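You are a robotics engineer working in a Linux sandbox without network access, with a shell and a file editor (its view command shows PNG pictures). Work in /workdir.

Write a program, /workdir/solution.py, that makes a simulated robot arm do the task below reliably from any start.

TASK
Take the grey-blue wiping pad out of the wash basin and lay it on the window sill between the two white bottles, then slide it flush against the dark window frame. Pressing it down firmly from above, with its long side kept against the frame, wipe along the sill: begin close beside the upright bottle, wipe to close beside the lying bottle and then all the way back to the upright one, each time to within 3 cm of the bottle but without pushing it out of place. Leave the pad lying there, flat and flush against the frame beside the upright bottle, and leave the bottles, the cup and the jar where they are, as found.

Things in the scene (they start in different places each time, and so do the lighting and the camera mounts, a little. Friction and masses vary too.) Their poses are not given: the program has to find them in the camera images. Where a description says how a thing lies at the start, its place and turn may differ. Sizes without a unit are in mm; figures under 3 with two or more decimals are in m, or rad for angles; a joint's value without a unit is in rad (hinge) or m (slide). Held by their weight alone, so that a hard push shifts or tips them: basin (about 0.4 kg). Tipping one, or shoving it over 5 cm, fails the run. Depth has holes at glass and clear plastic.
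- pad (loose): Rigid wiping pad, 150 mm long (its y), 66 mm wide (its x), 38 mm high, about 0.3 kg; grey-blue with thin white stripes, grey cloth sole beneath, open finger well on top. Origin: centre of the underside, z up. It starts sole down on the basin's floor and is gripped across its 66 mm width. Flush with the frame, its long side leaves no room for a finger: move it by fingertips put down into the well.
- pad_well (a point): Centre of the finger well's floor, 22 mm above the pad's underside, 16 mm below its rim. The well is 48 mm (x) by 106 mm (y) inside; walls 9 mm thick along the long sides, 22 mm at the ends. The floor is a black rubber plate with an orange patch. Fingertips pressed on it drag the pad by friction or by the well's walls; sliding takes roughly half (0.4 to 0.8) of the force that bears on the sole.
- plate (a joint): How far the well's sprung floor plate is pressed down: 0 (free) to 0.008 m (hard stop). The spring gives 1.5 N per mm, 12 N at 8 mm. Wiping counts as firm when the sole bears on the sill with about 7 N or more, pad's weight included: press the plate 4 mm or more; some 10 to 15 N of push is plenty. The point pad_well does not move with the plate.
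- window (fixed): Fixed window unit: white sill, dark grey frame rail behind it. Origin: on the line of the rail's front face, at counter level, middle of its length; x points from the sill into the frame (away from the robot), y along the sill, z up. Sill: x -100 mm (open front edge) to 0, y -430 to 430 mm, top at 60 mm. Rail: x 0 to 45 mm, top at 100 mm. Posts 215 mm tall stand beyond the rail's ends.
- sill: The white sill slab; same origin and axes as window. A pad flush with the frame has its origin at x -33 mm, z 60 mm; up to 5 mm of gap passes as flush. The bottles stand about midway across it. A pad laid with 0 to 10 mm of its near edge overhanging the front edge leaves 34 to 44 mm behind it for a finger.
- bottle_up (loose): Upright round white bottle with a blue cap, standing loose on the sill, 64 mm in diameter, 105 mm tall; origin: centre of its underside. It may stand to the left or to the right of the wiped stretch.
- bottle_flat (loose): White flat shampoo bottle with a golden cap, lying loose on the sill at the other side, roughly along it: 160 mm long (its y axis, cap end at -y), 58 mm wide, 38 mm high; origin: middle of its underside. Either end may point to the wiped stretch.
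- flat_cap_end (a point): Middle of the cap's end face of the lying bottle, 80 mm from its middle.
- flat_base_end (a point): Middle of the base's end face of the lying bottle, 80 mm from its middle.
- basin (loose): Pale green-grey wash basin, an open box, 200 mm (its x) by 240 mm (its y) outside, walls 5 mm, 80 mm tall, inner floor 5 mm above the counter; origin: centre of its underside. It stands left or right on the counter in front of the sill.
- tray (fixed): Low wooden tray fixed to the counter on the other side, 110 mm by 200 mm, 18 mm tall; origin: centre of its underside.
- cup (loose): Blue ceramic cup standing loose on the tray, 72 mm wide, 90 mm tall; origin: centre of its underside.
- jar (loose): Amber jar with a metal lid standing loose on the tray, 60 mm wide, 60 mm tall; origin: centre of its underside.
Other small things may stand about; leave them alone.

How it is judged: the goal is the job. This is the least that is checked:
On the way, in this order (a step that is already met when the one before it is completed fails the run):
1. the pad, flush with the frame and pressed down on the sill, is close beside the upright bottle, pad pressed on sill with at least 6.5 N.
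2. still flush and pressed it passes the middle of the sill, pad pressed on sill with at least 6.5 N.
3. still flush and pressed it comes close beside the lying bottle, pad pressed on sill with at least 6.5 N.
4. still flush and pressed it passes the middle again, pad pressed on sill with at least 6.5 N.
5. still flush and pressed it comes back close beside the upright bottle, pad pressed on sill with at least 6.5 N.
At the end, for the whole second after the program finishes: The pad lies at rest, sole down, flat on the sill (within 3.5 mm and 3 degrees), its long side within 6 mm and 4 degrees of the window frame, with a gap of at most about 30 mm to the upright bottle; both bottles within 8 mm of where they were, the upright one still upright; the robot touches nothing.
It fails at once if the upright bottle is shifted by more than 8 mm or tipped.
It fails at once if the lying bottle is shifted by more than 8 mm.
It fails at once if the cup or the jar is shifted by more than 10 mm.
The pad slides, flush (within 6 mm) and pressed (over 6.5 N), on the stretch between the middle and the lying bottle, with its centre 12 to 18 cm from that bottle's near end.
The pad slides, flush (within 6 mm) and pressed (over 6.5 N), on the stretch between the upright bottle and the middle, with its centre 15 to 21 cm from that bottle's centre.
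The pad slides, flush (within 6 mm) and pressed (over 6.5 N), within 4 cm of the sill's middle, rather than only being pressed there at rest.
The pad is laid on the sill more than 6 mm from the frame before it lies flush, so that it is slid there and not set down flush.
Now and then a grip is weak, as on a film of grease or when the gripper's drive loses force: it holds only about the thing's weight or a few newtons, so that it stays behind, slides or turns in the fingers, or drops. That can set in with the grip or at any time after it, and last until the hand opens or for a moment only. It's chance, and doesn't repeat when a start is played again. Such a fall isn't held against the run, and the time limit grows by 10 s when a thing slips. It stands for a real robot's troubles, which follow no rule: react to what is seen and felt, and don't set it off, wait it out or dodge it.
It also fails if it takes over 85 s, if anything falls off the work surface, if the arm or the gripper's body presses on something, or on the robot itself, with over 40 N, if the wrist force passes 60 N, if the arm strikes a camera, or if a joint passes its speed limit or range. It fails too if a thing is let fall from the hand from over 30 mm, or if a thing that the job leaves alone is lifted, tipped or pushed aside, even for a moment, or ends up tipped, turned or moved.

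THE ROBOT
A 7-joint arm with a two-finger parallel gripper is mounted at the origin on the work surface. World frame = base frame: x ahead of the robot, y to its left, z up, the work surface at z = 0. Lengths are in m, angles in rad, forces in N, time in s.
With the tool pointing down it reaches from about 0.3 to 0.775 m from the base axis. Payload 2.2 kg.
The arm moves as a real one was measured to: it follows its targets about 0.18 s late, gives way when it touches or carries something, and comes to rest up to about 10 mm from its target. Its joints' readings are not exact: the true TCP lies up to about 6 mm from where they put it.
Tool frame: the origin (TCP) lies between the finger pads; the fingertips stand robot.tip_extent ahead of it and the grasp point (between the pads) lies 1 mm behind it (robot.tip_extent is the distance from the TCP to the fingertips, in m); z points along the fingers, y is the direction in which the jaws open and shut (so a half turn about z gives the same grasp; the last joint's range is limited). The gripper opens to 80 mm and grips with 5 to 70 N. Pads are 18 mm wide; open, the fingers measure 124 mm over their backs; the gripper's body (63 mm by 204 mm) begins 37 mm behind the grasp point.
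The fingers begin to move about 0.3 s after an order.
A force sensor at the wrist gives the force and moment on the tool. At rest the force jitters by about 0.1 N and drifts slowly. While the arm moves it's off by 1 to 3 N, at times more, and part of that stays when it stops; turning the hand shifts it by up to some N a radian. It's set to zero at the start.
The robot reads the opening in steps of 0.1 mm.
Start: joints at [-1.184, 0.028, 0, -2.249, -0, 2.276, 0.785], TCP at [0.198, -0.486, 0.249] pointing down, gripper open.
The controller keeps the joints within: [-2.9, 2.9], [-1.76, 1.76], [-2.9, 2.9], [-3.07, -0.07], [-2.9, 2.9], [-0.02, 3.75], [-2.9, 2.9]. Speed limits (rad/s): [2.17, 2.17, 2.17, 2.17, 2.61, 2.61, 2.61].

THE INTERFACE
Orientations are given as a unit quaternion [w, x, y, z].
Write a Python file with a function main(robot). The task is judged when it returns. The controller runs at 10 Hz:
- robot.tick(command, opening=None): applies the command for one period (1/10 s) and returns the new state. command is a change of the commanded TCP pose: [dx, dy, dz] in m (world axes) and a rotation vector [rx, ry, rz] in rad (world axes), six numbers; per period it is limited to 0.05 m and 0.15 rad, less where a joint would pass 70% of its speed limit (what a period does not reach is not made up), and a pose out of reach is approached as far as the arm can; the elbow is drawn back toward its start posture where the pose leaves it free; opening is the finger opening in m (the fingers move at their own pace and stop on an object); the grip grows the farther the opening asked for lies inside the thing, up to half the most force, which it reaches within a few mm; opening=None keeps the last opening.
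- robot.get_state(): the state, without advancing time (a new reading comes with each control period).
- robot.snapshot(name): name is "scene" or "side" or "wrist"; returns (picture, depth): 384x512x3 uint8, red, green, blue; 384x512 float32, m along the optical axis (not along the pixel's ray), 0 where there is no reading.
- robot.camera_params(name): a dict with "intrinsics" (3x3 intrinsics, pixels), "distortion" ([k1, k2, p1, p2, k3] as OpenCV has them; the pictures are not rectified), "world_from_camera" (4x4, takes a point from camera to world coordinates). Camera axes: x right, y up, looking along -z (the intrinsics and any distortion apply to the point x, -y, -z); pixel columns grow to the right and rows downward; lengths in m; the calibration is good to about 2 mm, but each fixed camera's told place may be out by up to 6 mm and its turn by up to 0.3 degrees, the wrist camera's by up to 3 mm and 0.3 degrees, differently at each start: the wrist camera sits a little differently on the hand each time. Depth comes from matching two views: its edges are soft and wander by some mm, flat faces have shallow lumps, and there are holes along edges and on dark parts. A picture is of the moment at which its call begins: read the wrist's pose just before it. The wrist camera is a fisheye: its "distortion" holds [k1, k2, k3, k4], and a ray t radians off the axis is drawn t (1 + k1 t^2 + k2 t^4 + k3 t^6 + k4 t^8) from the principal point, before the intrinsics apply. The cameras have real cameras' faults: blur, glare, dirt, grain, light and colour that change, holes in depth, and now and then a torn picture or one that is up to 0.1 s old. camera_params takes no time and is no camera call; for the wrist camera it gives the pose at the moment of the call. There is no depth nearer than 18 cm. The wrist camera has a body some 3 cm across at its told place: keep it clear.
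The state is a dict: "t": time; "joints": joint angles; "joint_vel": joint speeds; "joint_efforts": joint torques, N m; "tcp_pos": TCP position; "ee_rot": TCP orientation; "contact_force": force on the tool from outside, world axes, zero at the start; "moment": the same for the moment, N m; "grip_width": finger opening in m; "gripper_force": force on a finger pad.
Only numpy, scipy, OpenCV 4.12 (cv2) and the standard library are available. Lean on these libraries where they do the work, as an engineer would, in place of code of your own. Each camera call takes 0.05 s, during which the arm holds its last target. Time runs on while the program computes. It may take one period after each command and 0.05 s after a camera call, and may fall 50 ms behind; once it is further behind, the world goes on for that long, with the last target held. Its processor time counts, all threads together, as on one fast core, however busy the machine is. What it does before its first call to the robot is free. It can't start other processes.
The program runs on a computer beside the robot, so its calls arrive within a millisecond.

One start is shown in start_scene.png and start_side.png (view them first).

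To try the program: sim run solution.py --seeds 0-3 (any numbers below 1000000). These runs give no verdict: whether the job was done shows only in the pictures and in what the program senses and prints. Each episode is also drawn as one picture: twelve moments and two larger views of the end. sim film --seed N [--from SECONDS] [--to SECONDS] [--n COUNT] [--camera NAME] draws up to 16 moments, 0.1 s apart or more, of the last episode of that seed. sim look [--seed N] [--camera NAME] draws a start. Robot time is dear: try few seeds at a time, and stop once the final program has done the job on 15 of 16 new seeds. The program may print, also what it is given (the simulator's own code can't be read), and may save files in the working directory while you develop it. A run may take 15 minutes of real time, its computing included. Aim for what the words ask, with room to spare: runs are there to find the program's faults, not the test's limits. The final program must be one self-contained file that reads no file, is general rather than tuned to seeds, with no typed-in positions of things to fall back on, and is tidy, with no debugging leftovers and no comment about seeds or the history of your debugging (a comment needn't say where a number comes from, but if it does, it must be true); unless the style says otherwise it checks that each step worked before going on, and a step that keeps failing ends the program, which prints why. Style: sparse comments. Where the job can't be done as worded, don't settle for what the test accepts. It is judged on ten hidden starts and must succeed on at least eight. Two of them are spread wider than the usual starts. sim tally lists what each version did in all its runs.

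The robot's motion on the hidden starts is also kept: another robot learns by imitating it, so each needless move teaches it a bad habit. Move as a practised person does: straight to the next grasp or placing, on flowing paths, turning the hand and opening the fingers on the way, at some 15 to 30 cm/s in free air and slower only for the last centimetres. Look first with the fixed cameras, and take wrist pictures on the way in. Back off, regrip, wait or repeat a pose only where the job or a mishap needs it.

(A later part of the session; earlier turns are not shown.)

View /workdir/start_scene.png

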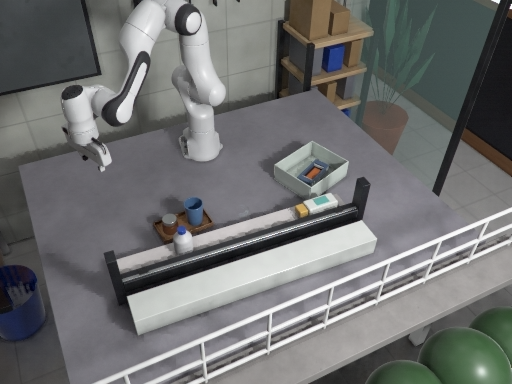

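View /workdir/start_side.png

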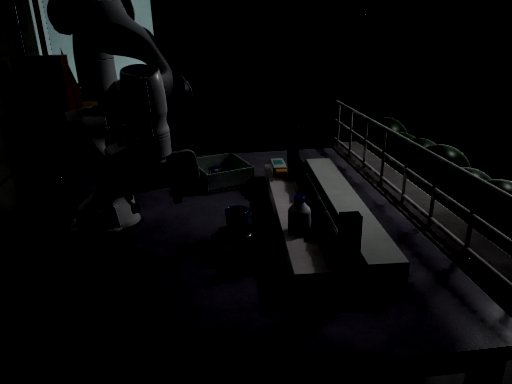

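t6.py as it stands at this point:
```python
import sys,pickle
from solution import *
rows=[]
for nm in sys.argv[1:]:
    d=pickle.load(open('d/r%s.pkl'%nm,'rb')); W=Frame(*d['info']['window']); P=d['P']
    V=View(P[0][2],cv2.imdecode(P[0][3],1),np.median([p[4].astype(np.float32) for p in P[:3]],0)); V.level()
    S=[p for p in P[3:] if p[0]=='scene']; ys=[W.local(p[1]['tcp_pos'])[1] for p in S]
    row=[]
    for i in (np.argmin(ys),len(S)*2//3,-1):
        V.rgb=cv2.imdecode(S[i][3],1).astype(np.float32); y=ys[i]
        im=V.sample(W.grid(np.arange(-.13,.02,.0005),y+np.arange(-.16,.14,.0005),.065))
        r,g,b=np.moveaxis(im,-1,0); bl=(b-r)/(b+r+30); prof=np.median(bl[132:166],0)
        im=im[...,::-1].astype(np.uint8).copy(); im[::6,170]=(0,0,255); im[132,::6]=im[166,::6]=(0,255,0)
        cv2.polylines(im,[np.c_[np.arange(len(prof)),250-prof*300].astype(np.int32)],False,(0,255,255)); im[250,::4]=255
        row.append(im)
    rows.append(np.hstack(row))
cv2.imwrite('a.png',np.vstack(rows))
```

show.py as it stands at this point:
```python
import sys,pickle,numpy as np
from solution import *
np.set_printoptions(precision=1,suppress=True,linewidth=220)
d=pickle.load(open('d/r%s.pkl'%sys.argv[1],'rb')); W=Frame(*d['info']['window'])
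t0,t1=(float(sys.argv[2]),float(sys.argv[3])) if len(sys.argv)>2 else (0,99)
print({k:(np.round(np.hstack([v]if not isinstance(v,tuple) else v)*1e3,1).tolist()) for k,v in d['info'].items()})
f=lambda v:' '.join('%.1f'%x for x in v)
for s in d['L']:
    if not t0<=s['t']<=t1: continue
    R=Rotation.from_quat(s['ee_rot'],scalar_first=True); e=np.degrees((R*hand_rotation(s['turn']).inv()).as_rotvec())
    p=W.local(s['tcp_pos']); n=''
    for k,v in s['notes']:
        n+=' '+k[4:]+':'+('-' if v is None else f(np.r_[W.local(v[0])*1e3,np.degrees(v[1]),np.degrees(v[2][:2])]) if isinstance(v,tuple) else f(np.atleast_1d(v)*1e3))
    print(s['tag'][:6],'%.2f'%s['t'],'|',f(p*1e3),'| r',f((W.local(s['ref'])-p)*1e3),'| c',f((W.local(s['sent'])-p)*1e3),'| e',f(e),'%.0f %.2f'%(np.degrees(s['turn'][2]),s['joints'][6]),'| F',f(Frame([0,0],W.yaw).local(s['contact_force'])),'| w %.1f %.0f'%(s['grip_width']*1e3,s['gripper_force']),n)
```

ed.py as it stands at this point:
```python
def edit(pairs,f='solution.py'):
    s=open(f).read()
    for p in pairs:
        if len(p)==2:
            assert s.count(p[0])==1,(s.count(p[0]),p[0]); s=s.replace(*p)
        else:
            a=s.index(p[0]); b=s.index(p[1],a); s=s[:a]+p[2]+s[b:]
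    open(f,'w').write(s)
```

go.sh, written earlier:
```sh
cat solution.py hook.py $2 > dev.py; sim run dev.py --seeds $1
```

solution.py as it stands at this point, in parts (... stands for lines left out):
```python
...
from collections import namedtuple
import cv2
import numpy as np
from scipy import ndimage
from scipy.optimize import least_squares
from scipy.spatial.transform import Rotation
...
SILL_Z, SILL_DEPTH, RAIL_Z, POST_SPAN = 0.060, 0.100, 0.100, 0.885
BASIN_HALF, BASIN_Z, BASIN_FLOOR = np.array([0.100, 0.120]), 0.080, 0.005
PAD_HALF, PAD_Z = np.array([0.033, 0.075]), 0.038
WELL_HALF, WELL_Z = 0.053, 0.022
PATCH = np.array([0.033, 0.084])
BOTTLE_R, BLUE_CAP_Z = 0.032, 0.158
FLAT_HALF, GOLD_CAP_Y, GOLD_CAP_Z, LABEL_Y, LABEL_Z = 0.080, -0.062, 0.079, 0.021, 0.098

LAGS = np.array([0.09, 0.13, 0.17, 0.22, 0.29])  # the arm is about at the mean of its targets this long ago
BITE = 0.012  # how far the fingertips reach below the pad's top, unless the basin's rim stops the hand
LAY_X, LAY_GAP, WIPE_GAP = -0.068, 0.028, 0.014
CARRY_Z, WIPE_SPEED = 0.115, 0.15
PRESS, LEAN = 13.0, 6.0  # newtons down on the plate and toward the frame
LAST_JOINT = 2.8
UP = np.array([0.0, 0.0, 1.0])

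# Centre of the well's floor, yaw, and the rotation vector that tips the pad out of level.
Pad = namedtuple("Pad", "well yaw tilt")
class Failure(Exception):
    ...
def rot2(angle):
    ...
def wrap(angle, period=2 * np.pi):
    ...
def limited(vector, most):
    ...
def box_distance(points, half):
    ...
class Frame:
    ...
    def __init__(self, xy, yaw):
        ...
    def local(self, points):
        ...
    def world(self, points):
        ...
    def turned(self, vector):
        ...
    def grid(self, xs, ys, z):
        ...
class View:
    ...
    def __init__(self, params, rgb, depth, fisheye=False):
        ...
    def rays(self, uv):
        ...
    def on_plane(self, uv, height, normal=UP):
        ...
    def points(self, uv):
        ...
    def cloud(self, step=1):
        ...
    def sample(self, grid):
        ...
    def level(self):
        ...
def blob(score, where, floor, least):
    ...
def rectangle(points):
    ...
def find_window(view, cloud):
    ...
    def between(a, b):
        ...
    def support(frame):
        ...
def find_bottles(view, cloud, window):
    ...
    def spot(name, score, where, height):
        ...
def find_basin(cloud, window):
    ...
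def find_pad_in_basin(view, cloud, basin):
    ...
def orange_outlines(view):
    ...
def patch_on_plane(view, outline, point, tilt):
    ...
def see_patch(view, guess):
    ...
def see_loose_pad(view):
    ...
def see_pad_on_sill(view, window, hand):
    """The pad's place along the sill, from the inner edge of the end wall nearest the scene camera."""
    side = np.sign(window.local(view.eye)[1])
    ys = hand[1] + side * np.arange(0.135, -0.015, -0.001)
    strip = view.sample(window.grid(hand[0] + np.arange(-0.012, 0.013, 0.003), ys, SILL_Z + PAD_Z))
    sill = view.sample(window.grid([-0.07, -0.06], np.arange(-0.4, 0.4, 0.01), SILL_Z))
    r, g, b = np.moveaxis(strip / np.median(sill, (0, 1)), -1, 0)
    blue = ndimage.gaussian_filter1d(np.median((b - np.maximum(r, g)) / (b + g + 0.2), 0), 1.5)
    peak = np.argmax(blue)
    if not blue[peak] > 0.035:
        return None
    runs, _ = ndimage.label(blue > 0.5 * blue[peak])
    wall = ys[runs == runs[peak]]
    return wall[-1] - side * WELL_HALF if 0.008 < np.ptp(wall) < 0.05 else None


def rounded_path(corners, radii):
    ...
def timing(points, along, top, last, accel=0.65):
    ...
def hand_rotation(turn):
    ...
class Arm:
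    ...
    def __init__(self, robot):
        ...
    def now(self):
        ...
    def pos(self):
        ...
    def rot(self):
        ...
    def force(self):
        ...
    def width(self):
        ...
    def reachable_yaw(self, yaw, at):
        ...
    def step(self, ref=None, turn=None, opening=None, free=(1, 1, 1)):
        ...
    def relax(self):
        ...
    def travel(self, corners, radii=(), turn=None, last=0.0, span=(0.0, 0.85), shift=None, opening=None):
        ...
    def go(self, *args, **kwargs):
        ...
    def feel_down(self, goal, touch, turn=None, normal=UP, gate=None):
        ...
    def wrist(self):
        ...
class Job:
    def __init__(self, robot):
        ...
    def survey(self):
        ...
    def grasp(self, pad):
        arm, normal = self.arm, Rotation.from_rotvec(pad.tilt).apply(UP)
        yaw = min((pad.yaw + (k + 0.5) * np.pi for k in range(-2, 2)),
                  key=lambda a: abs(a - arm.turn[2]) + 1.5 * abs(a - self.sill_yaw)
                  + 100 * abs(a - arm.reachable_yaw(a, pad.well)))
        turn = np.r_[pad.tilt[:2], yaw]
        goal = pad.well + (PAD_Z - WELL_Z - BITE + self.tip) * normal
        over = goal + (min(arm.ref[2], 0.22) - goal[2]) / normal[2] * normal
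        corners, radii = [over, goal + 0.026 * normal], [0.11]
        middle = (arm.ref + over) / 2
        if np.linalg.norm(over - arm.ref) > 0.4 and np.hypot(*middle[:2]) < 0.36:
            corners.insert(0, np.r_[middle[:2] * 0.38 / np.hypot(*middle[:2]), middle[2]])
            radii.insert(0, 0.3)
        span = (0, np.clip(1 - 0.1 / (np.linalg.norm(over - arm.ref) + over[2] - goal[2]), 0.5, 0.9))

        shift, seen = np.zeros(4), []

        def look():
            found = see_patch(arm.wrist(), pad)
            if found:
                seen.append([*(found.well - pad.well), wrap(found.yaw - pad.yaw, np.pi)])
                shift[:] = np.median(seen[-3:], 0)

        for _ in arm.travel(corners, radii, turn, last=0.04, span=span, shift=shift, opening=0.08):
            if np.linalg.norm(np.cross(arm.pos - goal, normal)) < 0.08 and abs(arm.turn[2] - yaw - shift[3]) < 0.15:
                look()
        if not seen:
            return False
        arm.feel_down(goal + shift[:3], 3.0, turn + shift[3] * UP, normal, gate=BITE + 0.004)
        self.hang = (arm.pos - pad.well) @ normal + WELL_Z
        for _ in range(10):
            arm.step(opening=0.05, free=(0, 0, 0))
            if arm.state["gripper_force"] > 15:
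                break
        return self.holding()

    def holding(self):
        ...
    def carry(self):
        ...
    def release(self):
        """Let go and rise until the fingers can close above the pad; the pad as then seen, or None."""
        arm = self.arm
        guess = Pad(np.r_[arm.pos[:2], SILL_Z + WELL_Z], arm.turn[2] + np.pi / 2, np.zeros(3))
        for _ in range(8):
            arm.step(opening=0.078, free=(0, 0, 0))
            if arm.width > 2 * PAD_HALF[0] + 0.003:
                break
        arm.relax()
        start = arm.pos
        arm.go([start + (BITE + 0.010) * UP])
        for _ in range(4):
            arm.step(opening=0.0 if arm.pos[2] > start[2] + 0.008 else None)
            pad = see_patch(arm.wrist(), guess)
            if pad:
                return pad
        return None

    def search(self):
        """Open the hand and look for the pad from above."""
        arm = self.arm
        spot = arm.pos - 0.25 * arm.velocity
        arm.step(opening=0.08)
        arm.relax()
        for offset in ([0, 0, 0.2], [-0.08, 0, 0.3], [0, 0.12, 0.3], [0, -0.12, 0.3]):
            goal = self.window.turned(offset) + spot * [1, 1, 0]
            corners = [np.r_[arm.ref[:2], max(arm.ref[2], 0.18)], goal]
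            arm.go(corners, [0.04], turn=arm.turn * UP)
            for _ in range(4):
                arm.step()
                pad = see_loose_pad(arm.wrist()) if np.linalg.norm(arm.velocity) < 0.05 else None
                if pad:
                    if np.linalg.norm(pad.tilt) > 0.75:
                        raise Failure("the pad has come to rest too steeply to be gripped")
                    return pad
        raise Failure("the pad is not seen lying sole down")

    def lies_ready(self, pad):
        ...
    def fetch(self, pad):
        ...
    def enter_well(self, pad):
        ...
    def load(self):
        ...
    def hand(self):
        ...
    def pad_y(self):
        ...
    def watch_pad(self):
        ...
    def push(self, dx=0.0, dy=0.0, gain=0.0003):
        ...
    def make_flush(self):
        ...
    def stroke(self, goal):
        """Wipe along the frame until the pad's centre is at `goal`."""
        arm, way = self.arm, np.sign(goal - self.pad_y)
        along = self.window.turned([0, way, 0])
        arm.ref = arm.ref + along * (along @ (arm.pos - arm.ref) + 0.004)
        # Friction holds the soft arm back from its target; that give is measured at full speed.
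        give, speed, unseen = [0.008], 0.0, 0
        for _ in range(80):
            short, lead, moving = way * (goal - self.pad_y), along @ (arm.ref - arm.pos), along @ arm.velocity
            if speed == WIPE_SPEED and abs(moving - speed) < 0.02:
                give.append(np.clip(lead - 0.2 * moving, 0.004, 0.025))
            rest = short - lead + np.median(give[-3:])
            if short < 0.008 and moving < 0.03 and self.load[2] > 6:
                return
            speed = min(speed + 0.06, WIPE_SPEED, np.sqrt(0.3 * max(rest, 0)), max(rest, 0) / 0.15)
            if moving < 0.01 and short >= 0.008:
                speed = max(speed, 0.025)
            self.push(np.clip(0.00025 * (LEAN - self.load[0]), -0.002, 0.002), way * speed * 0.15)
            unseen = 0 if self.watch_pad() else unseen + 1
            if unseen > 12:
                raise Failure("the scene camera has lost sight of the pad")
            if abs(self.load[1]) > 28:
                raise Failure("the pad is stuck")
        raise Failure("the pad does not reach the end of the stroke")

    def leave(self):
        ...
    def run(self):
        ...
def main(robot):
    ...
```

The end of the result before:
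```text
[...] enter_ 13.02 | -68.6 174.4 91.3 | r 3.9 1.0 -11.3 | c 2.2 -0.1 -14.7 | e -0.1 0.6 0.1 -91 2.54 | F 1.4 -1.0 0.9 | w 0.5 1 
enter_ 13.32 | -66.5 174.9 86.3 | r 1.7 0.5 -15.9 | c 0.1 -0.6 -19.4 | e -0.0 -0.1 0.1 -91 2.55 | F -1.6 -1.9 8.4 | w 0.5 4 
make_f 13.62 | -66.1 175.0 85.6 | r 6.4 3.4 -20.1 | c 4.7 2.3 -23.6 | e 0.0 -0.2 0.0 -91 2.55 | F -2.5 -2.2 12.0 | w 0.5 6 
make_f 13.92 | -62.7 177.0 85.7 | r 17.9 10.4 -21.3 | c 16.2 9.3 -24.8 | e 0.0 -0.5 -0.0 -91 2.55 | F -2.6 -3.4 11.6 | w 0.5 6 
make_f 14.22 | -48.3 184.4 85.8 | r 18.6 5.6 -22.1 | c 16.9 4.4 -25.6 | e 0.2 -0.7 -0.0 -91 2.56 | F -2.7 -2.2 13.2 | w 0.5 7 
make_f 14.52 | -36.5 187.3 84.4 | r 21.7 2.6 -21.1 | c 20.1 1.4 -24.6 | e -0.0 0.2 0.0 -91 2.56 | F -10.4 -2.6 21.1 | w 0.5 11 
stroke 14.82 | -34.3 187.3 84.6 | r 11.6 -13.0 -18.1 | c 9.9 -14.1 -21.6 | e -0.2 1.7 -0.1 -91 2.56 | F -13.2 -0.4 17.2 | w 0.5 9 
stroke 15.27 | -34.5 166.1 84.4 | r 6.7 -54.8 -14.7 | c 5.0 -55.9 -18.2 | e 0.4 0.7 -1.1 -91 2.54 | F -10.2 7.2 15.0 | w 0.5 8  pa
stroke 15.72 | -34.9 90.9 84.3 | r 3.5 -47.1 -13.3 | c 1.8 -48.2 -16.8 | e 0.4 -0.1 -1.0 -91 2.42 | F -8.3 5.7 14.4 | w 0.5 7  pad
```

```bash
cd /workdir; cat > t6.py <<'E'
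import sys,pickle,glob
from solution import *
rows=[]
for nm in sys.argv[1:]:
    d=pickle.load(open('d/r%s.pkl'%nm,'rb')); W=Frame(*d['info']['window']); P=d['P']
    V=View(P[0][2],cv2.imdecode(P[0][3],1),np.median([p[4].astype(np.float32) for p in P[:3]],0)); V.level()
    Q=W.local(V.cloud()); m=(Q[...,2]>.07)&(Q[...,2]<.12)&(Q[...,0]<-.11)&(Q[...,0]>-.3)&(abs(Q[...,1])<.45)&(Q[...,1]*W.local(d['L'][30]['tcp_pos'])[1]<0); q=Q[m]; print(nm,'tray things nearest x',np.percentile(q[:,0],98).round(3),'top',np.percentile(q[:,2],95).round(3))
    S=[p for p in P[3:] if p[0]=='scene']; hs=np.array([W.local(p[1]['tcp_pos']) for p in S]); ys=hs[:,1]
    row=[]
    for i in (2,np.argmin(ys),len(S)*2//3,np.argmax(ys)):
        V.rgb=cv2.imdecode(S[i][3],1).astype(np.float32); y=ys[i]
        im=V.sample(W.grid(hs[i,0]+np.arange(-.05,.07,.0005),y+np.arange(-.14,.1,.0005),.098))
        sill = V.sample(W.grid([-0.07, -0.06], np.arange(-0.4, 0.4, 0.01), SILL_Z))
        r,g,b=np.moveaxis(im/np.median(sill,(0,1)),-1,0); bl=(b-np.maximum(r,g))/(b+g+.2); prof=np.median(bl[76:124],0)
        im=cv2.convertScaleAbs(im[...,::-1].copy(),alpha=1.3); im[::6,174]=(0,0,255); im[76,::6]=im[124,::6]=(0,255,0)
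        e=see_pad_on_sill(V,W,hs[i])
        if e is not None: im[::3,int((e-y-.053+.14)*2000)]=(0,255,0)
        cv2.polylines(im,[np.c_[np.arange(len(prof)),220-prof*400].astype(np.int32)],False,(0,255,255)); im[220,::4]=255
        row.append(im)
    rows.append(np.hstack(row))
cv2.imwrite('a.png',np.vstack(rows))
E
python3 t6.py 2265 5575 1134 3720 5803 8003 8780; for n in 2265 5575 1134 3720; do python3 show.py $n | grep -o "patch:[-0-9. ]*" | cut -c7-27 | tr '\n' '|'; echo; done
```

View /workdir/a.png

```text
2265 tray things nearest x -0.205 top 0.087
5575 tray things nearest x -0.172 top 0.086
1134 tray things nearest x -0.273 top 0.086
3720 tray things nearest x -0.23 top 0.085
5803 tray things nearest x -0.213 top 0.087
-313.3 -359.6 27.0 -1|-313.3 -359.7 27.0 -1|-310.9 -357.7 27.0 -1|-312.5 -359.3 27.0 -1|-312.8 -359.4 27.0 -1|-312.7 -360.0 27.0 -1|-62.2 -150.1 82.0 3.1|-36.6 -168.1 82.0 4.4|
-219.8 -313.7 27.0 -2|-219.8 -313.3 27.0 -2|-220.0 -312.6 27.0 -2|-219.8 -311.8 27.0 -2|-219.8 -311.2 27.0 -2|-219.9 -310.2 27.0 -2|-219.7 -309.3 27.0 -2|-219.7 -308.8 27.0 -2|-64.0 132.0 82.0 -3.7|-22.5 154.3 82.0 -5.2|
-231.9 312.2 27.0 -10|-232.4 311.8 27.0 -10|-233.0 311.8 27.0 -10|-233.7 311.8 27.0 -11|-234.3 312.0 27.0 -11|-234.9 311.5 27.0 -11|-235.2 311.2 27.0 -11|-235.7 310.9 27.0 -11|-64.8 175.4 82.0 -1.4|-31.7 185.2 82.0 -2.0|
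-267.2 -222.5 27.0 37|-267.5 -222.0 27.0 37|-267.7 -221.4 27.0 37|-264.2 -219.2 27.0 37|-268.1 -219.9 27.0 37|-268.4 -218.9 27.0 37|-268.6 -218.4 27.0 37|-268.6 -218.4 27.0 37|-64.1 165.0 82.0 -3.2|-29.8 170.8 82.0 -3.9|
Traceback (most recent call last):
  File "/workdir/t6.py", line 7, in <module>
    Q=W.local(V.cloud()); m=(Q[...,2]>.07)&(Q[...,2]<.12)&(Q[...,0]<-.11)&(Q[...,0]>-.3)&(abs(Q[...,1])<.45)&(Q[...,1]*W.local(d['L'][30]['tcp_pos'])[1]<0); q=Q[m]; print(nm,'tray things nearest x',np.percentile(q[:,0],98).round(3),'top',np.percentile(q[:,2],95).round(3))
                                                                                                                                                                                                      ~~~~~~~~~~~~~^^^^^^^^^^^
IndexError: index -1 is out of bounds for axis 0 with size 0
```

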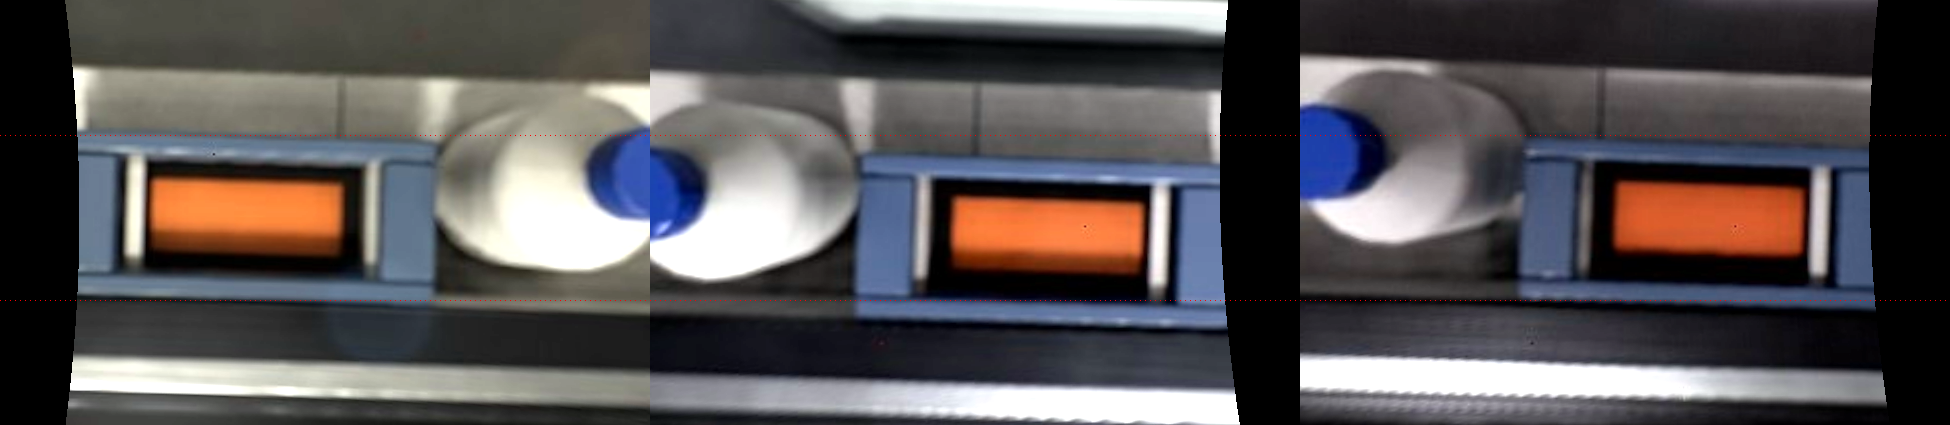

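```bash
cd /workdir; sed -i '/tray things/d' t6.py; python3 t6.py 2265 5575 1134 3720 5803 8003 8780
```

View /workdir/a.png

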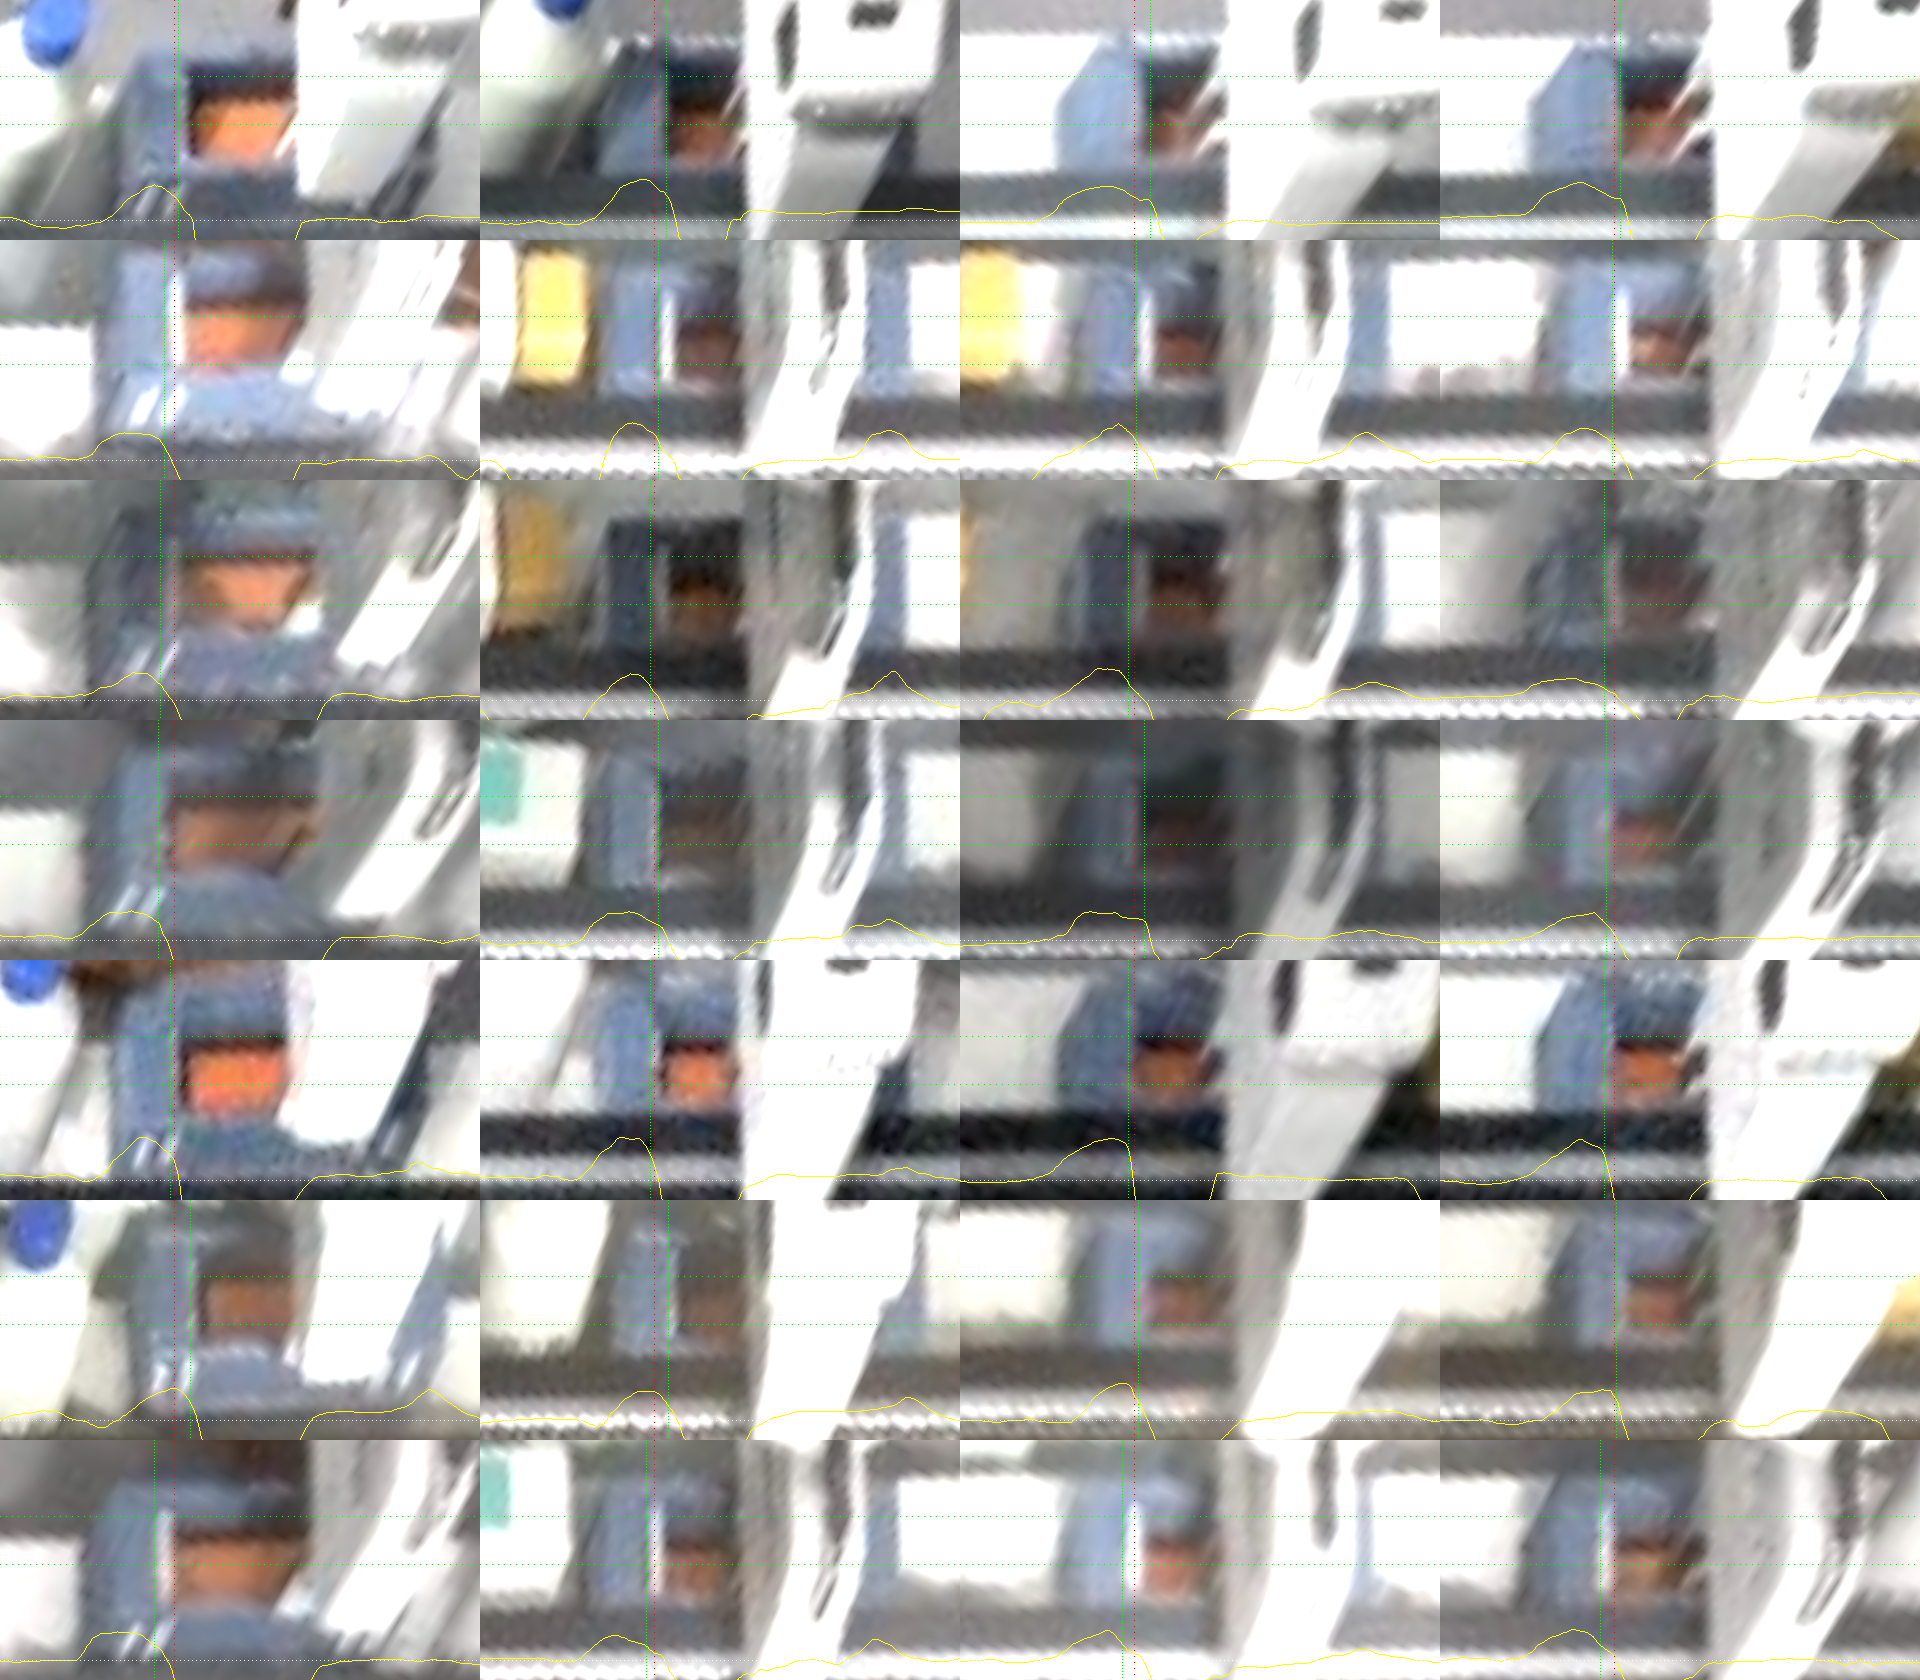

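```bash
cd /workdir; python3 - <<'E'
from ed import edit
edit([
("        # Friction holds the soft arm","            self.push(np.clip(0.00025",'''        speed, unseen = 0.0, 0
        for _ in range(80):
            short, moving = way * (goal - self.pad_y), along @ arm.velocity
            if short < 0.003 + 0.12 * moving:
                return
            # The target runs ahead of the soft arm, so it slows early; at a crawl the pad would stick and jump.
            rest = short - along @ (arm.ref - arm.pos) + 0.008
            speed = min(speed + 0.06, WIPE_SPEED, max(np.sqrt(0.3 * max(rest, 0)), 0.035))
'''),
("opening=0.078","opening=0.08"),
("window.grid(hand[0] + np.arange(-0.012, 0.013, 0.003)","window.grid(min(hand[0], -PAD_HALF[0]) + np.arange(-0.008, 0.019, 0.003)"),
("if 0.008 < np.ptp(wall) < 0.05 else None","if np.ptp(wall) > 0.008 and abs(wall[-1] - ys[peak]) < 0.03 else None"),
("LAY_X, LAY_GAP, WIPE_GAP = -0.068, 0.028, 0.014","LAY_X, LAY_GAP, WIPE_GAP = -0.070, 0.028, 0.014"),
])
E
cat > slip.py <<'E'
PRESS, LEAN = 4.5, 9.0
E
cat > drop.py <<'E'

_done=[]
_tick=Arm.step
def _dstep(s,ref=None,turn=None,opening=None,free=(1,1,1)):
    j=_J[0]
    if len(_done)<2 and s.state['gripper_force']>20 and s.pos[2]>.09 and j.window.local(s.pos)[0]>_X[int(j.basin_id)%len(_X)]:
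        _done.append(1); _done.append(1); opening=0.069; print('DROP at',s.now,j.window.local(s.pos).round(3))
    elif len(_done)==2: _done.append(1); opening=0.05
    _tick(s,ref,turn,opening,free)
Arm.step=_dstep
Job.basin_id=property(lambda j:0)
E
cat after.py slip.py > x.py; bash go.sh 8,9 x.py | grep -v peaks
for p in "10 -0.20" "11 -0.15" "12 -0.11" "13 -0.085"; do set -- $p; (cat after.py drop.py; echo "_X=[$2]") > x.py; bash go.sh $1 x.py| grep -v peaks; done
```

```text
seed 8: ran (22.83 s, 0.13 s of it while the program computed)
  printed:
    REST [[-1.0, 12.0, -3.0], [1.0, 7.0, -7.0]]
    CHECK t=19.6 gap 15.8  to frame 2.8  yaw -0.5  cap-scene dy 0.2 edge dx 0.5
    d/r2778.pkl
seed 9: ran (24.36 s, 0.16 s of it while the program computed)
  printed:
    REST [[-1.0, 8.6, 11.0], [1.0, 13.3, -22.0]]
    CHECK t=21.2 gap 23.7  to frame 0.6  yaw -1.6  cap-scene dy -0.3 edge dx 3.5
    d/r7017.pkl
seed 8 drawn, picture: /workdir/pics/film_25_8.png
seed 9 drawn, picture: /workdir/pics/film_25_9.png
2 run
seed 10: stopped at 16.34 s: the program stopped with an error, or used up its computing time (16.34 s, 0.14 s of it while the program computed)
  printed:
    Traceback (most recent call last):
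      File "/workdir/dev.py", line 708, in main
        if '_after' in globals(): _after(_J[0])
                                  ~~~~~~^^^^^^^
      File "/workdir/dev.py", line 726, in _after
        c=W.local(V.on_plane(uv,.159).mean(0)); pl=W.local(p.well)
                                                           ^^^^^^
    AttributeError: 'NoneType' object has no attribute 'well'
    DROP at 5.6917 [-0.193 -0.098  0.159]
    Stopped: the pad is not seen lying sole down
    REST []
    d/r2628.pkl
seed 10 drawn, picture: /workdir/pics/film_26_10.png
1 run
seed 11: ran (23.49 s, 0.14 s of it while the program computed)
  printed:
    DROP at 8.9917 [-0.135  0.169  0.153]
    REST [[-1.0, 6.1, -6.0], [1.0, 12.0, -9.0]]
    CHECK t=20.2 gap 18.2  to frame 1.2  yaw -1.7  cap-scene dy 8.5 edge dx 5.5
    d/r4208.pkl
seed 11 drawn, picture: /workdir/pics/film_27_11.png
1 run
seed 12: ran (20.39 s, 0.14 s of it while the program computed)
  printed:
    DROP at 6.0417 [-0.1   -0.02   0.151]
    REST [[1.0, 6.9, 3.0], [-1.0, 5.4, 6.0], [1.0, 8.1, 3.0]]
    CHECK t=17.0 gap 16.3  to frame 0.3  yaw -1.6  cap-scene dy -2.4 edge dx 1.0
    d/r5978.pkl
seed 12 drawn, picture: /workdir/pics/film_28_12.png
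1 run
seed 13: ran (20.27 s, 0.12 s of it while the program computed)
  printed:
    DROP at 5.975 [-0.08  -0.019  0.15 ]
    REST [[1.0, 4.0, 2.0], [-1.0, 11.6, 4.0], [1.0, 14.5, 2.0]]
    CHECK t=16.9 gap 17.6  to frame 0.3  yaw -1.1  cap-scene dy -3.9 edge dx 7.0
    d/r3638.pkl
seed 13 drawn, picture: /workdir/pics/film_29_13.png
1 run
```

View /workdir/pics/film_26_10.png

```bash
cd /workdir; python3 show.py 7017 14 21.3 | cut -c1-175 | cut -d'|' -f1,2,3,6,7; python3 show.py 4208 8.8 12 | cut -d'|' -f1,2,3,6,7; python3 show.py 3638 14.5 16.9 | cut -d'|' -f1,2,3,6,7
```

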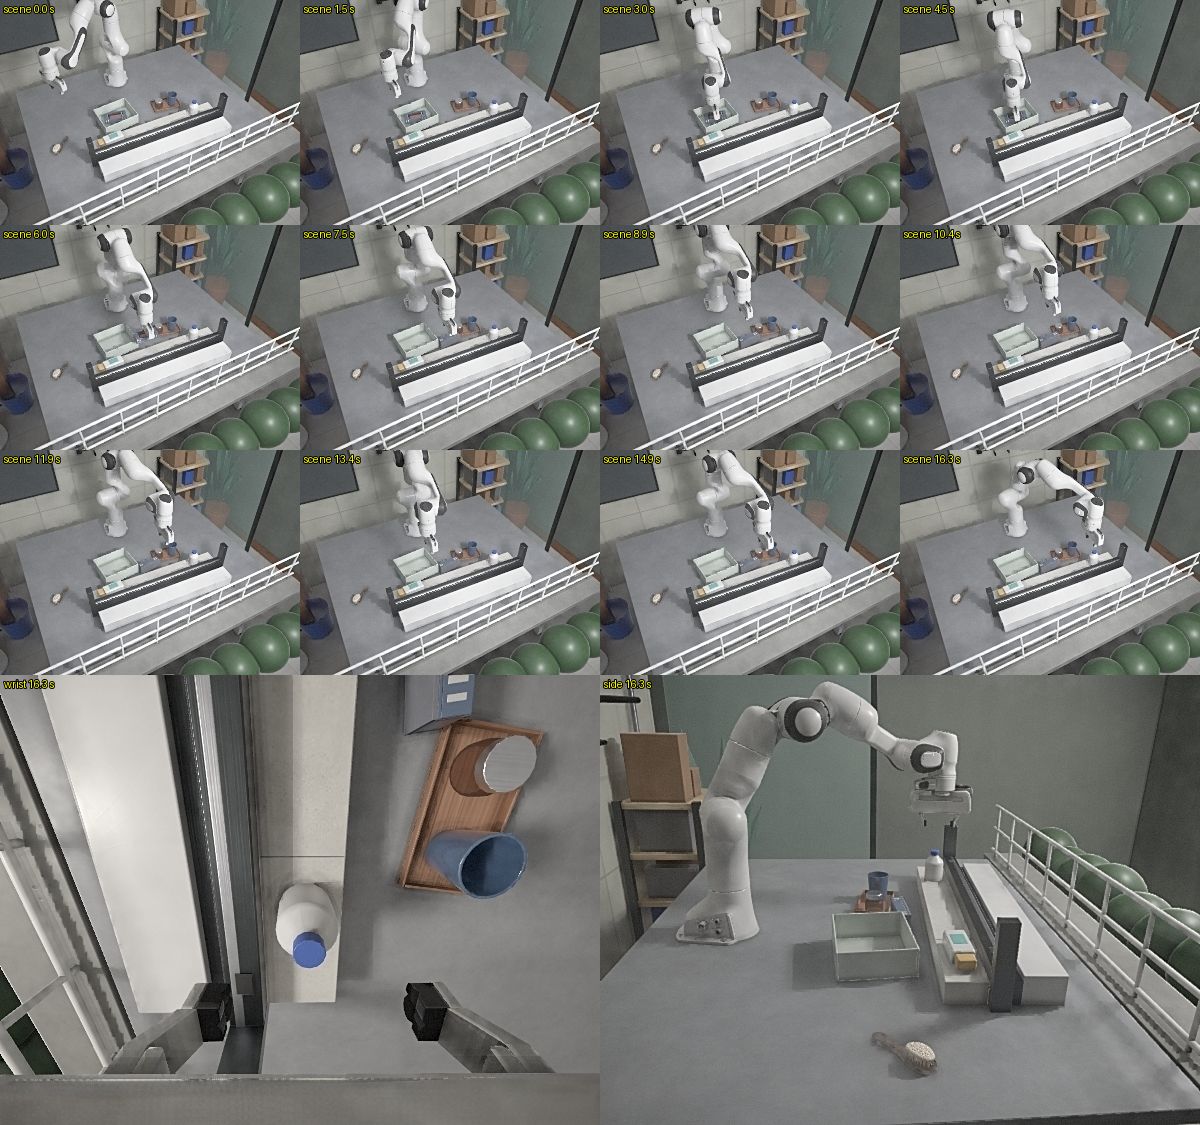

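```text
{'tip': [8.0], 'window': [674.8, -9.0, 43.9], 'side': [1000.0], 'home_y': [189.7], 'far_y': [-125.4], 'sill_yaw': [-1526.9], 'hang': [39.2], 'unloaded': [-462.5, -1136.6, -198
make_f 14.01 | -52.3 190.6 90.0 | r 17.3 5.1 -5.5 | F -2.4 -1.4 3.5 | w 0.5 2 
make_f 14.11 | -47.4 192.8 90.0 | r 17.4 2.9 -5.8 | F -2.1 -0.7 4.0 | w 0.5 2 
make_f 14.21 | -42.6 193.9 90.1 | r 17.6 1.8 -6.0 | F -2.2 -1.3 3.4 | w 0.5 2 
make_f 14.31 | -37.7 194.4 90.1 | r 17.7 1.3 -6.3 | F -2.1 -0.8 3.1 | w 0.5 2 
make_f 14.41 | -32.9 194.5 90.0 | r 17.9 1.2 -6.5 | F -3.1 -1.4 3.9 | w 0.5 2 
make_f 14.51 | -29.8 194.6 89.4 | r 19.8 1.1 -6.0 | F -4.7 -1.3 4.1 | w 0.5 2 
make_f 14.61 | -26.2 194.7 89.5 | r 21.2 1.0 -6.2 | F -4.4 -1.5 4.5 | w 0.5 2 
make_f 14.71 | -21.5 194.9 89.9 | r 21.5 0.8 -6.5 | F -7.7 -1.4 5.7 | w 0.5 5 
make_f 14.81 | -21.4 194.8 90.0 | r 26.4 0.9 -6.2 | F -12.8 -2.1 7.1 | w 0.5 9 
make_f 14.91 | -21.3 194.8 90.2 | r 29.3 0.9 -5.6 | F -15.5 -2.3 7.8 | w 0.5 12 
stroke 15.01 | -21.3 194.6 90.3 | r 16.6 -12.8 -4.6 | F -15.4 -0.4 7.4 | w 0.5 12  pad_on_sill:189.6
stroke 15.16 | -21.3 194.2 90.1 | r 15.1 -30.5 -3.6 | F -15.9 4.4 9.5 | w 0.5 12  pad_on_sill:189.2
stroke 15.31 | -21.3 188.1 90.0 | r 13.5 -46.9 -1.9 | F -15.7 5.4 8.8 | w 0.5 11  pad_on_sill:184.1
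stroke 15.46 | -21.3 169.2 89.9 | r 12.0 -50.4 -0.4 | F -16.0 3.7 7.4 | w 0.5 9  pad_on_sill:164.2
stroke 15.61 | -21.3 143.0 89.8 | r 10.4 -46.7 0.6 | F -14.8 3.4 8.6 | w 0.5 8  pad_on_sill:138.0
stroke 15.76 | -21.3 116.7 89.7 | r 9.1 -43.0 2.0 | F -13.5 2.5 7.5 | w 0.5 7  pad_on_sill:111.7
stroke 15.91 | -21.4 92.4 89.6 | r 8.1 -41.1 3.0 | F -11.5 1.7 5.3 | w 0.5 6  pad_on_sill:88.4
stroke 16.06 | -21.4 69.0 89.6 | r 7.6 -40.3 3.4 | F -10.4 2.4 5.6 | w 0.5 5  pad_on_sill:65.0
stroke 16.21 | -21.4 45.7 89.6 | r 7.4 -39.5 3.8 | F -10.1 1.5 4.1 | w 0.5 5  pad_on_sill:41.7
stroke 16.36 | -21.5 22.4 89.7 | r 7.3 -38.6 3.6 | F -7.5 1.7 3.0 | w 0.5 4  pad_on_sill:19.4
stroke 16.51 | -21.5 -1.8 90.1 | r 7.9 -36.9 2.8 | F -5.6 1.1 2.5 | w 0.5 3  pad_on_sill:-4.8
stroke 16.66 | -21.6 -25.8 91.0 | r 8.9 -35.4 1.4 | F -2.1 0.2 2.6 | w 0.5 1  pad_on_sill:-28.8
stroke 16.81 | -21.4 -49.2 92.9 | r 10.5 -33.7 -1.0 | F -0.3 -1.0 -0.2 | w 0.5 0  pad_on_sill:-49.2
stroke 16.96 | -20.8 -71.3 93.0 | r 11.9 -29.4 -2.5 | F -4.4 0.1 1.7 | w 0.5 2  pad_on_sill:-61.3
stroke 17.11 | -20.8 -89.2 93.1 | r 13.3 -26.4 -3.3 | F -4.1 0.8 3.3 | w 0.5 2  pad_on_sill:-79.2
stroke 17.26 | -20.9 -104.0 93.2 | r 14.7 -25.2 -3.8 | F -6.5 1.3 3.4 | w 0.5 3  pad_on_sill:-93.0
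stroke 17.41 | -20.9 -117.0 93.4 | r 15.5 -22.0 -4.2 | F -7.0 0.7 4.6 | w 0.5 4  pad_on_sill:-106.0
stroke 17.56 | -21.0 -127.8 93.5 | r 16.2 -17.3 -4.2 | F -8.0 1.2 4.9 | w 0.5 4  pad_on_sill:-116.8
stroke 17.71 | -21.0 -134.5 93.5 | r 16.5 19.8 -4.1 | F -8.7 0.1 5.5 | w 0.5 5  pad_on_sill:-123.5
stroke 17.86 | -20.7 -131.7 93.4 | r 16.5 34.9 -3.6 | F -15.1 -6.7 9.3 | w 0.5 8  pad_on_sill:-120.7
stroke 18.01 | -20.6 -122.6 93.6 | r 15.0 48.3 -2.3 | F -17.6 -8.2 10.2 | w 0.5 10  pad_on_sill:-111.6
stroke 18.16 | -20.7 -103.4 93.7 | r 13.0 51.7 -0.6 | F -17.7 -6.7 8.7 | w 0.5 9  pad_on_sill:-92.4
stroke 18.31 | -20.7 -76.3 93.8 | r 11.1 47.1 0.6 | F -15.3 -4.5 8.0 | w 0.5 8  pad_on_sill:-64.3
stroke 18.46 | -20.6 -49.3 93.7 | r 9.6 42.5 1.7 | F -13.4 -5.9 6.8 | w 0.5 7  pad_on_sill:-39.3
stroke 18.61 | -20.6 -24.6 93.6 | r 8.5 40.3 2.6 | F -12.2 -4.5 5.9 | w 0.5 6  pad_on_sill:-13.6
stroke 18.76 | -20.5 -0.9 93.5 | r 7.8 39.2 3.2 | F -11.2 -5.2 4.8 | w 0.5 6  pad_on_sill:9.1
stroke 18.91 | -20.5 22.7 93.5 | r 7.3 38.1 3.4 | F -9.9 -2.9 5.0 | w 0.5 5  pad_on_sill:31.7
stroke 19.06 | -20.4 46.2 93.4 | r 7.2 37.0 3.7 | F -8.9 -5.1 4.8 | w 0.5 5  pad_on_sill:55.2
stroke 19.21 | -20.5 70.3 93.6 | r 7.4 35.4 3.6 | F -6.7 -3.6 0.1 | w 0.5 2  pad_on_sill:79.3
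stroke 19.36 | -20.7 95.9 93.6 | r 8.3 32.3 2.4 | F -2.1 -2.1 0.0 | w 0.5 1  pad_on_sill:104.9
stroke 19.51 | -20.9 120.3 94.2 | r 10.4 28.2 0.5 | F 0.3 -0.8 -0.6 | w 0.5 0  pad_on_sill:118.3
stroke 19.66 | -20.2 141.6 94.7 | r 11.6 23.3 -1.4 | F -3.2 -3.3 1.5 | w 0.5 1  pad_on_sill:119.6
stroke 19.81 | -20.1 156.5 94.6 | r 13.2 23.7 -2.2 | F -3.7 -1.9 3.1 | w 0.5 2  pad_on_sill:134.5
stroke 19.96 | -20.1 169.9 94.7 | r 14.6 26.7 -2.7 | F -6.6 -3.4 3.6 | w 0.5 3  pad_on_sill:147.9
stroke 20.11 | -20.1 184.4 94.9 | r 15.3 24.6 -3.0 | F -5.9 -3.1 2.7 | w 0.5 3  pad_on_sill:161.4
stroke 20.26 | -20.1 198.4 95.0 | r 16.2 19.2 -3.6 | F -6.8 -3.6 3.7 | w 0.5 4  pad_on_sill:176.4
leave 20.41 | -20.1 208.0 95.0 | r 0.1 -9.6 3.3 | F -4.5 -0.9 3.5 | w 0.5 3 
leave 20.51 | -20.2 208.0 95.1 | r 0.1 -9.6 12.9 | F -4.1 0.6 1.6 | w 0.5 2 
leave 20.61 | -20.0 205.1 96.0 | r -0.1 -6.8 28.3 | F -2.8 0.3 -2.6 | w 0.5 1 
leave 20.71 | -18.7 200.9 100.9 | r -1.4 -2.5 41.3 | F -5.1 0.2 -4.6 | w 0.5 3 
leave 20.81 | -18.3 197.4 112.2 | r -1.7 0.9 44.0 | F -1.9 -0.6 -2.7 | w 0.5 0 
leave 20.91 | -15.0 195.8 133.0 | r -5.0 2.6 33.3 | F 0.1 -0.8 -0.3 | w 0.5 0 
leave 21.01 | -14.0 195.2 156.5 | r -6.1 3.1 16.1 | F 0.0 -3.0 -0.2 | w 0.5 0 
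leave 21.11 | -15.0 195.0 175.1 | r -5.1 3.4 -0.3 | F -0.6 -1.2 1.2 | w 0.5 0 
leave 21.21 | -16.6 194.7 184.7 | r -3.5 3.7 -9.7 | F -0.4 -1.3 0.5 | w 0.5 0 
{'tip': [8.0], 'window': [664.0, -56.1, -74.0], 'side': [1000.0], 'home_y': [186.8], 'far_y': [-119.2], 'sill_yaw': [-1644.8], 'hang': [37.6], 'unloaded': [-337.8, 155.6, 188.3]}
carry 8.89 | -163.4 168.7 156.6 | r 48.4 4.1 -4.0 | F -0.2 -0.5 -2.3 | w 65.7 35 
carry 8.99 | -135.3 169.4 152.5 | r 39.3 3.4 -0.4 | F 0.5 -0.5 -3.5 | w 65.7 35 
carry 9.09 | -111.5 170.8 148.6 | r 29.8 2.0 -0.6 | F -0.4 -0.4 -3.3 | w 65.7 35 
carry 9.19 | -92.5 172.4 144.6 | r 19.3 0.4 -4.6 | F 0.8 -0.6 -2.2 | w 65.7 35 
carry 9.29 | -78.8 173.7 139.3 | r 8.8 -0.9 -11.4 | F 0.4 0.6 -2.9 | w 65.7 35 
carry 9.39 | -70.0 174.6 133.0 | r 0.0 -1.8 -15.4 | F 0.2 0.8 -0.5 | w 68.4 0 
carry 9.49 | -66.7 175.0 126.1 | r -3.3 -2.2 -14.9 | F 0.2 0.5 -0.4 | w 62.8 0 
carry 9.59 | -66.7 174.9 119.1 | r -3.3 -2.1 -9.5 | F -0.7 0.3 0.4 | w 53.5 0 
search 9.69 | -67.0 174.9 113.8 | r -3.0 -2.1 -4.2 | F -0.8 0.1 -0.3 | w 50.4 0 
search 9.79 | -66.5 175.2 111.3 | r -0.5 -0.3 5.9 | F -0.7 0.1 -0.1 | w 50.0 0 
search 9.89 | -65.4 175.8 111.8 | r -1.6 -0.9 15.0 | F -1.8 -0.4 -0.0 | w 50.0 0 
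search 9.99 | -62.9 176.9 115.6 | r -4.1 -2.0 27.5 | F -0.6 0.4 -0.9 | w 56.2 0 
search 10.09 | -60.1 178.2 124.8 | r -6.8 -3.3 37.2 | F 0.4 0.5 -0.2 | w 65.7 0 
search 10.19 | -59.1 179.2 140.5 | r -7.8 -4.2 36.9 | F -0.6 -0.2 -0.9 | w 75.7 0 
search 10.29 | -59.7 179.1 160.4 | r -7.1 -4.1 28.3 | F -0.1 -0.3 0.0 | w 79.5 0 
search 10.39 | -61.3 178.2 179.9 | r -5.4 -3.1 16.1 | F -0.7 -0.5 0.7 | w 79.9 0 
search 10.49 | -63.2 176.8 195.1 | r -3.6 -1.7 4.1 | F -0.2 0.4 0.9 | w 80.0 0 
search 10.59 | -64.6 175.6 203.5 | r -2.2 -0.5 -3.5 | F -0.5 -0.3 1.2 | w 80.0 0 
search 10.69 | -65.4 175.1 205.0 | r -1.4 0.1 -5.0 | F -0.5 0.1 0.5 | w 80.0 0  loose_pad:-69.8 173.5 83.8 -3.9 0.0 0.0
enter_ 10.84 | -66.2 175.3 203.8 | r -2.0 -1.0 -6.4 | F -0.5 0.2 0.0 | w 80.0 0 
enter_ 10.94 | -67.3 175.3 202.1 | r -2.1 -1.6 -14.4 | F -0.2 0.1 0.4 | w 80.0 0 
enter_ 11.04 | -69.6 174.5 197.4 | r -0.1 -1.1 -25.9 | F -0.6 0.5 2.0 | w 80.0 0 
enter_ 11.14 | -71.3 173.6 187.5 | r 1.5 -0.1 -34.0 | F -1.1 0.6 0.5 | w 73.8 0 
enter_ 11.24 | -71.9 172.8 171.7 | r 2.1 0.7 -32.4 | F -0.8 -0.8 0.5 | w 64.3 0 
enter_ 11.34 | -71.9 172.3 152.8 | r 2.1 1.2 -23.9 | F -0.2 0.3 0.7 | w 54.4 0 
enter_ 11.44 | -71.6 172.2 135.5 | r 1.8 1.3 -12.8 | F -1.9 -0.1 -1.0 | w 44.4 0 
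enter_ 11.54 | -71.2 172.4 122.8 | r 1.5 1.0 -2.5 | F -0.9 0.2 -1.4 | w 34.4 0 
enter_ 11.64 | -70.9 172.8 116.5 | r 1.2 0.6 3.5 | F -0.3 0.1 -0.5 | w 24.4 0 
enter_ 11.74 | -70.5 173.3 115.8 | r 0.7 0.2 4.2 | F -0.3 0.1 0.2 | w 14.4 0  pad_on_sill:163.3
enter_ 11.89 | -69.8 173.5 116.3 | r -0.0 0.0 0.3 | F -0.7 0.1 0.4 | w 1.5 0 
enter_ 11.99 | -69.5 173.5 116.4 | r -0.3 -0.0 -9.4 | F -0.6 0.4 0.5 | w 0.5 0 
{'tip': [8.0], 'window': [639.3, -21.7, -39.4], 'side': [1000.0], 'home_y': [146.1], 'far_y': [-134.3], 'sill_yaw': [-1610.1], 'hang': [38.0], 'unloaded': [1022.5, 992.5, -392.4]}
stroke 14.62 | -27.4 -75.9 84.4 | r -2.7 47.6 -16.8 | F -9.9 -4.9 16.2 | w 0.5 8  pad_on_sill:-71.9
stroke 14.78 | -27.4 -50.0 84.5 | r -4.0 44.3 -15.8 | F -8.7 -3.8 14.7 | w 0.5 7  pad_on_sill:-46.0
stroke 14.93 | -27.4 -24.4 84.5 | r -4.8 41.2 -15.2 | F -7.6 -4.6 15.4 | w 0.5 7  pad_on_sill:-20.4
stroke 15.07 | -27.5 -0.4 84.4 | r -5.4 39.7 -14.3 | F -7.9 -4.4 14.3 | w 0.5 7  pad_on_sill:2.6
stroke 15.22 | -27.5 23.0 84.4 | r -6.1 38.8 -13.8 | F -6.7 -3.5 13.3 | w 0.5 6  pad_on_sill:26.0
stroke 15.38 | -27.6 47.3 84.9 | r -6.4 37.0 -14.1 | F -4.0 -1.7 11.4 | w 0.5 5  pad_on_sill:50.3
stroke 15.53 | -27.9 71.9 85.9 | r -5.9 33.6 -15.5 | F 0.2 -1.5 8.9 | w 0.5 5  pad_on_sill:74.9
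stroke 15.68 | -29.3 95.2 86.7 | r -3.2 27.9 -17.4 | F 0.7 -0.4 8.8 | w 0.5 4  pad_on_sill:97.2
stroke 15.82 | -30.2 114.7 86.6 | r -0.8 22.2 -18.4 | F 0.4 -1.2 8.8 | w 0.5 4  pad_on_sill:116.7
stroke 15.97 | -28.9 129.6 85.9 | r -0.8 17.4 -18.8 | F 0.1 -0.3 9.4 | w 0.5 5  pad_on_sill:131.6
leave 16.12 | -27.8 140.0 85.7 | r -1.0 -10.4 3.5 | F 0.0 0.0 9.1 | w 0.5 5 
leave 16.23 | -27.6 140.4 88.6 | r -1.2 -10.8 10.4 | F -1.3 3.2 4.6 | w 0.5 3 
leave 16.32 | -27.4 137.9 93.0 | r -1.4 -8.3 22.2 | F 0.2 2.1 -0.4 | w 0.5 0 
leave 16.43 | -26.5 132.1 98.7 | r -2.3 -2.4 34.4 | F 0.3 1.5 -0.8 | w 0.5 0 
leave 16.52 | -25.1 127.3 109.8 | r -3.7 2.4 37.4 | F 0.2 1.8 -0.9 | w 0.5 0 
leave 16.62 | -24.1 125.7 126.0 | r -4.7 3.9 31.3 | F 1.0 0.9 -0.6 | w 0.5 0 
leave 16.73 | -23.9 125.7 143.8 | r -4.9 4.0 19.7 | F 1.4 1.3 0.1 | w 0.5 0 
leave 16.82 | -24.2 125.7 159.0 | r -4.7 3.9 6.7 | F 0.8 1.0 0.6 | w 0.5 0
```

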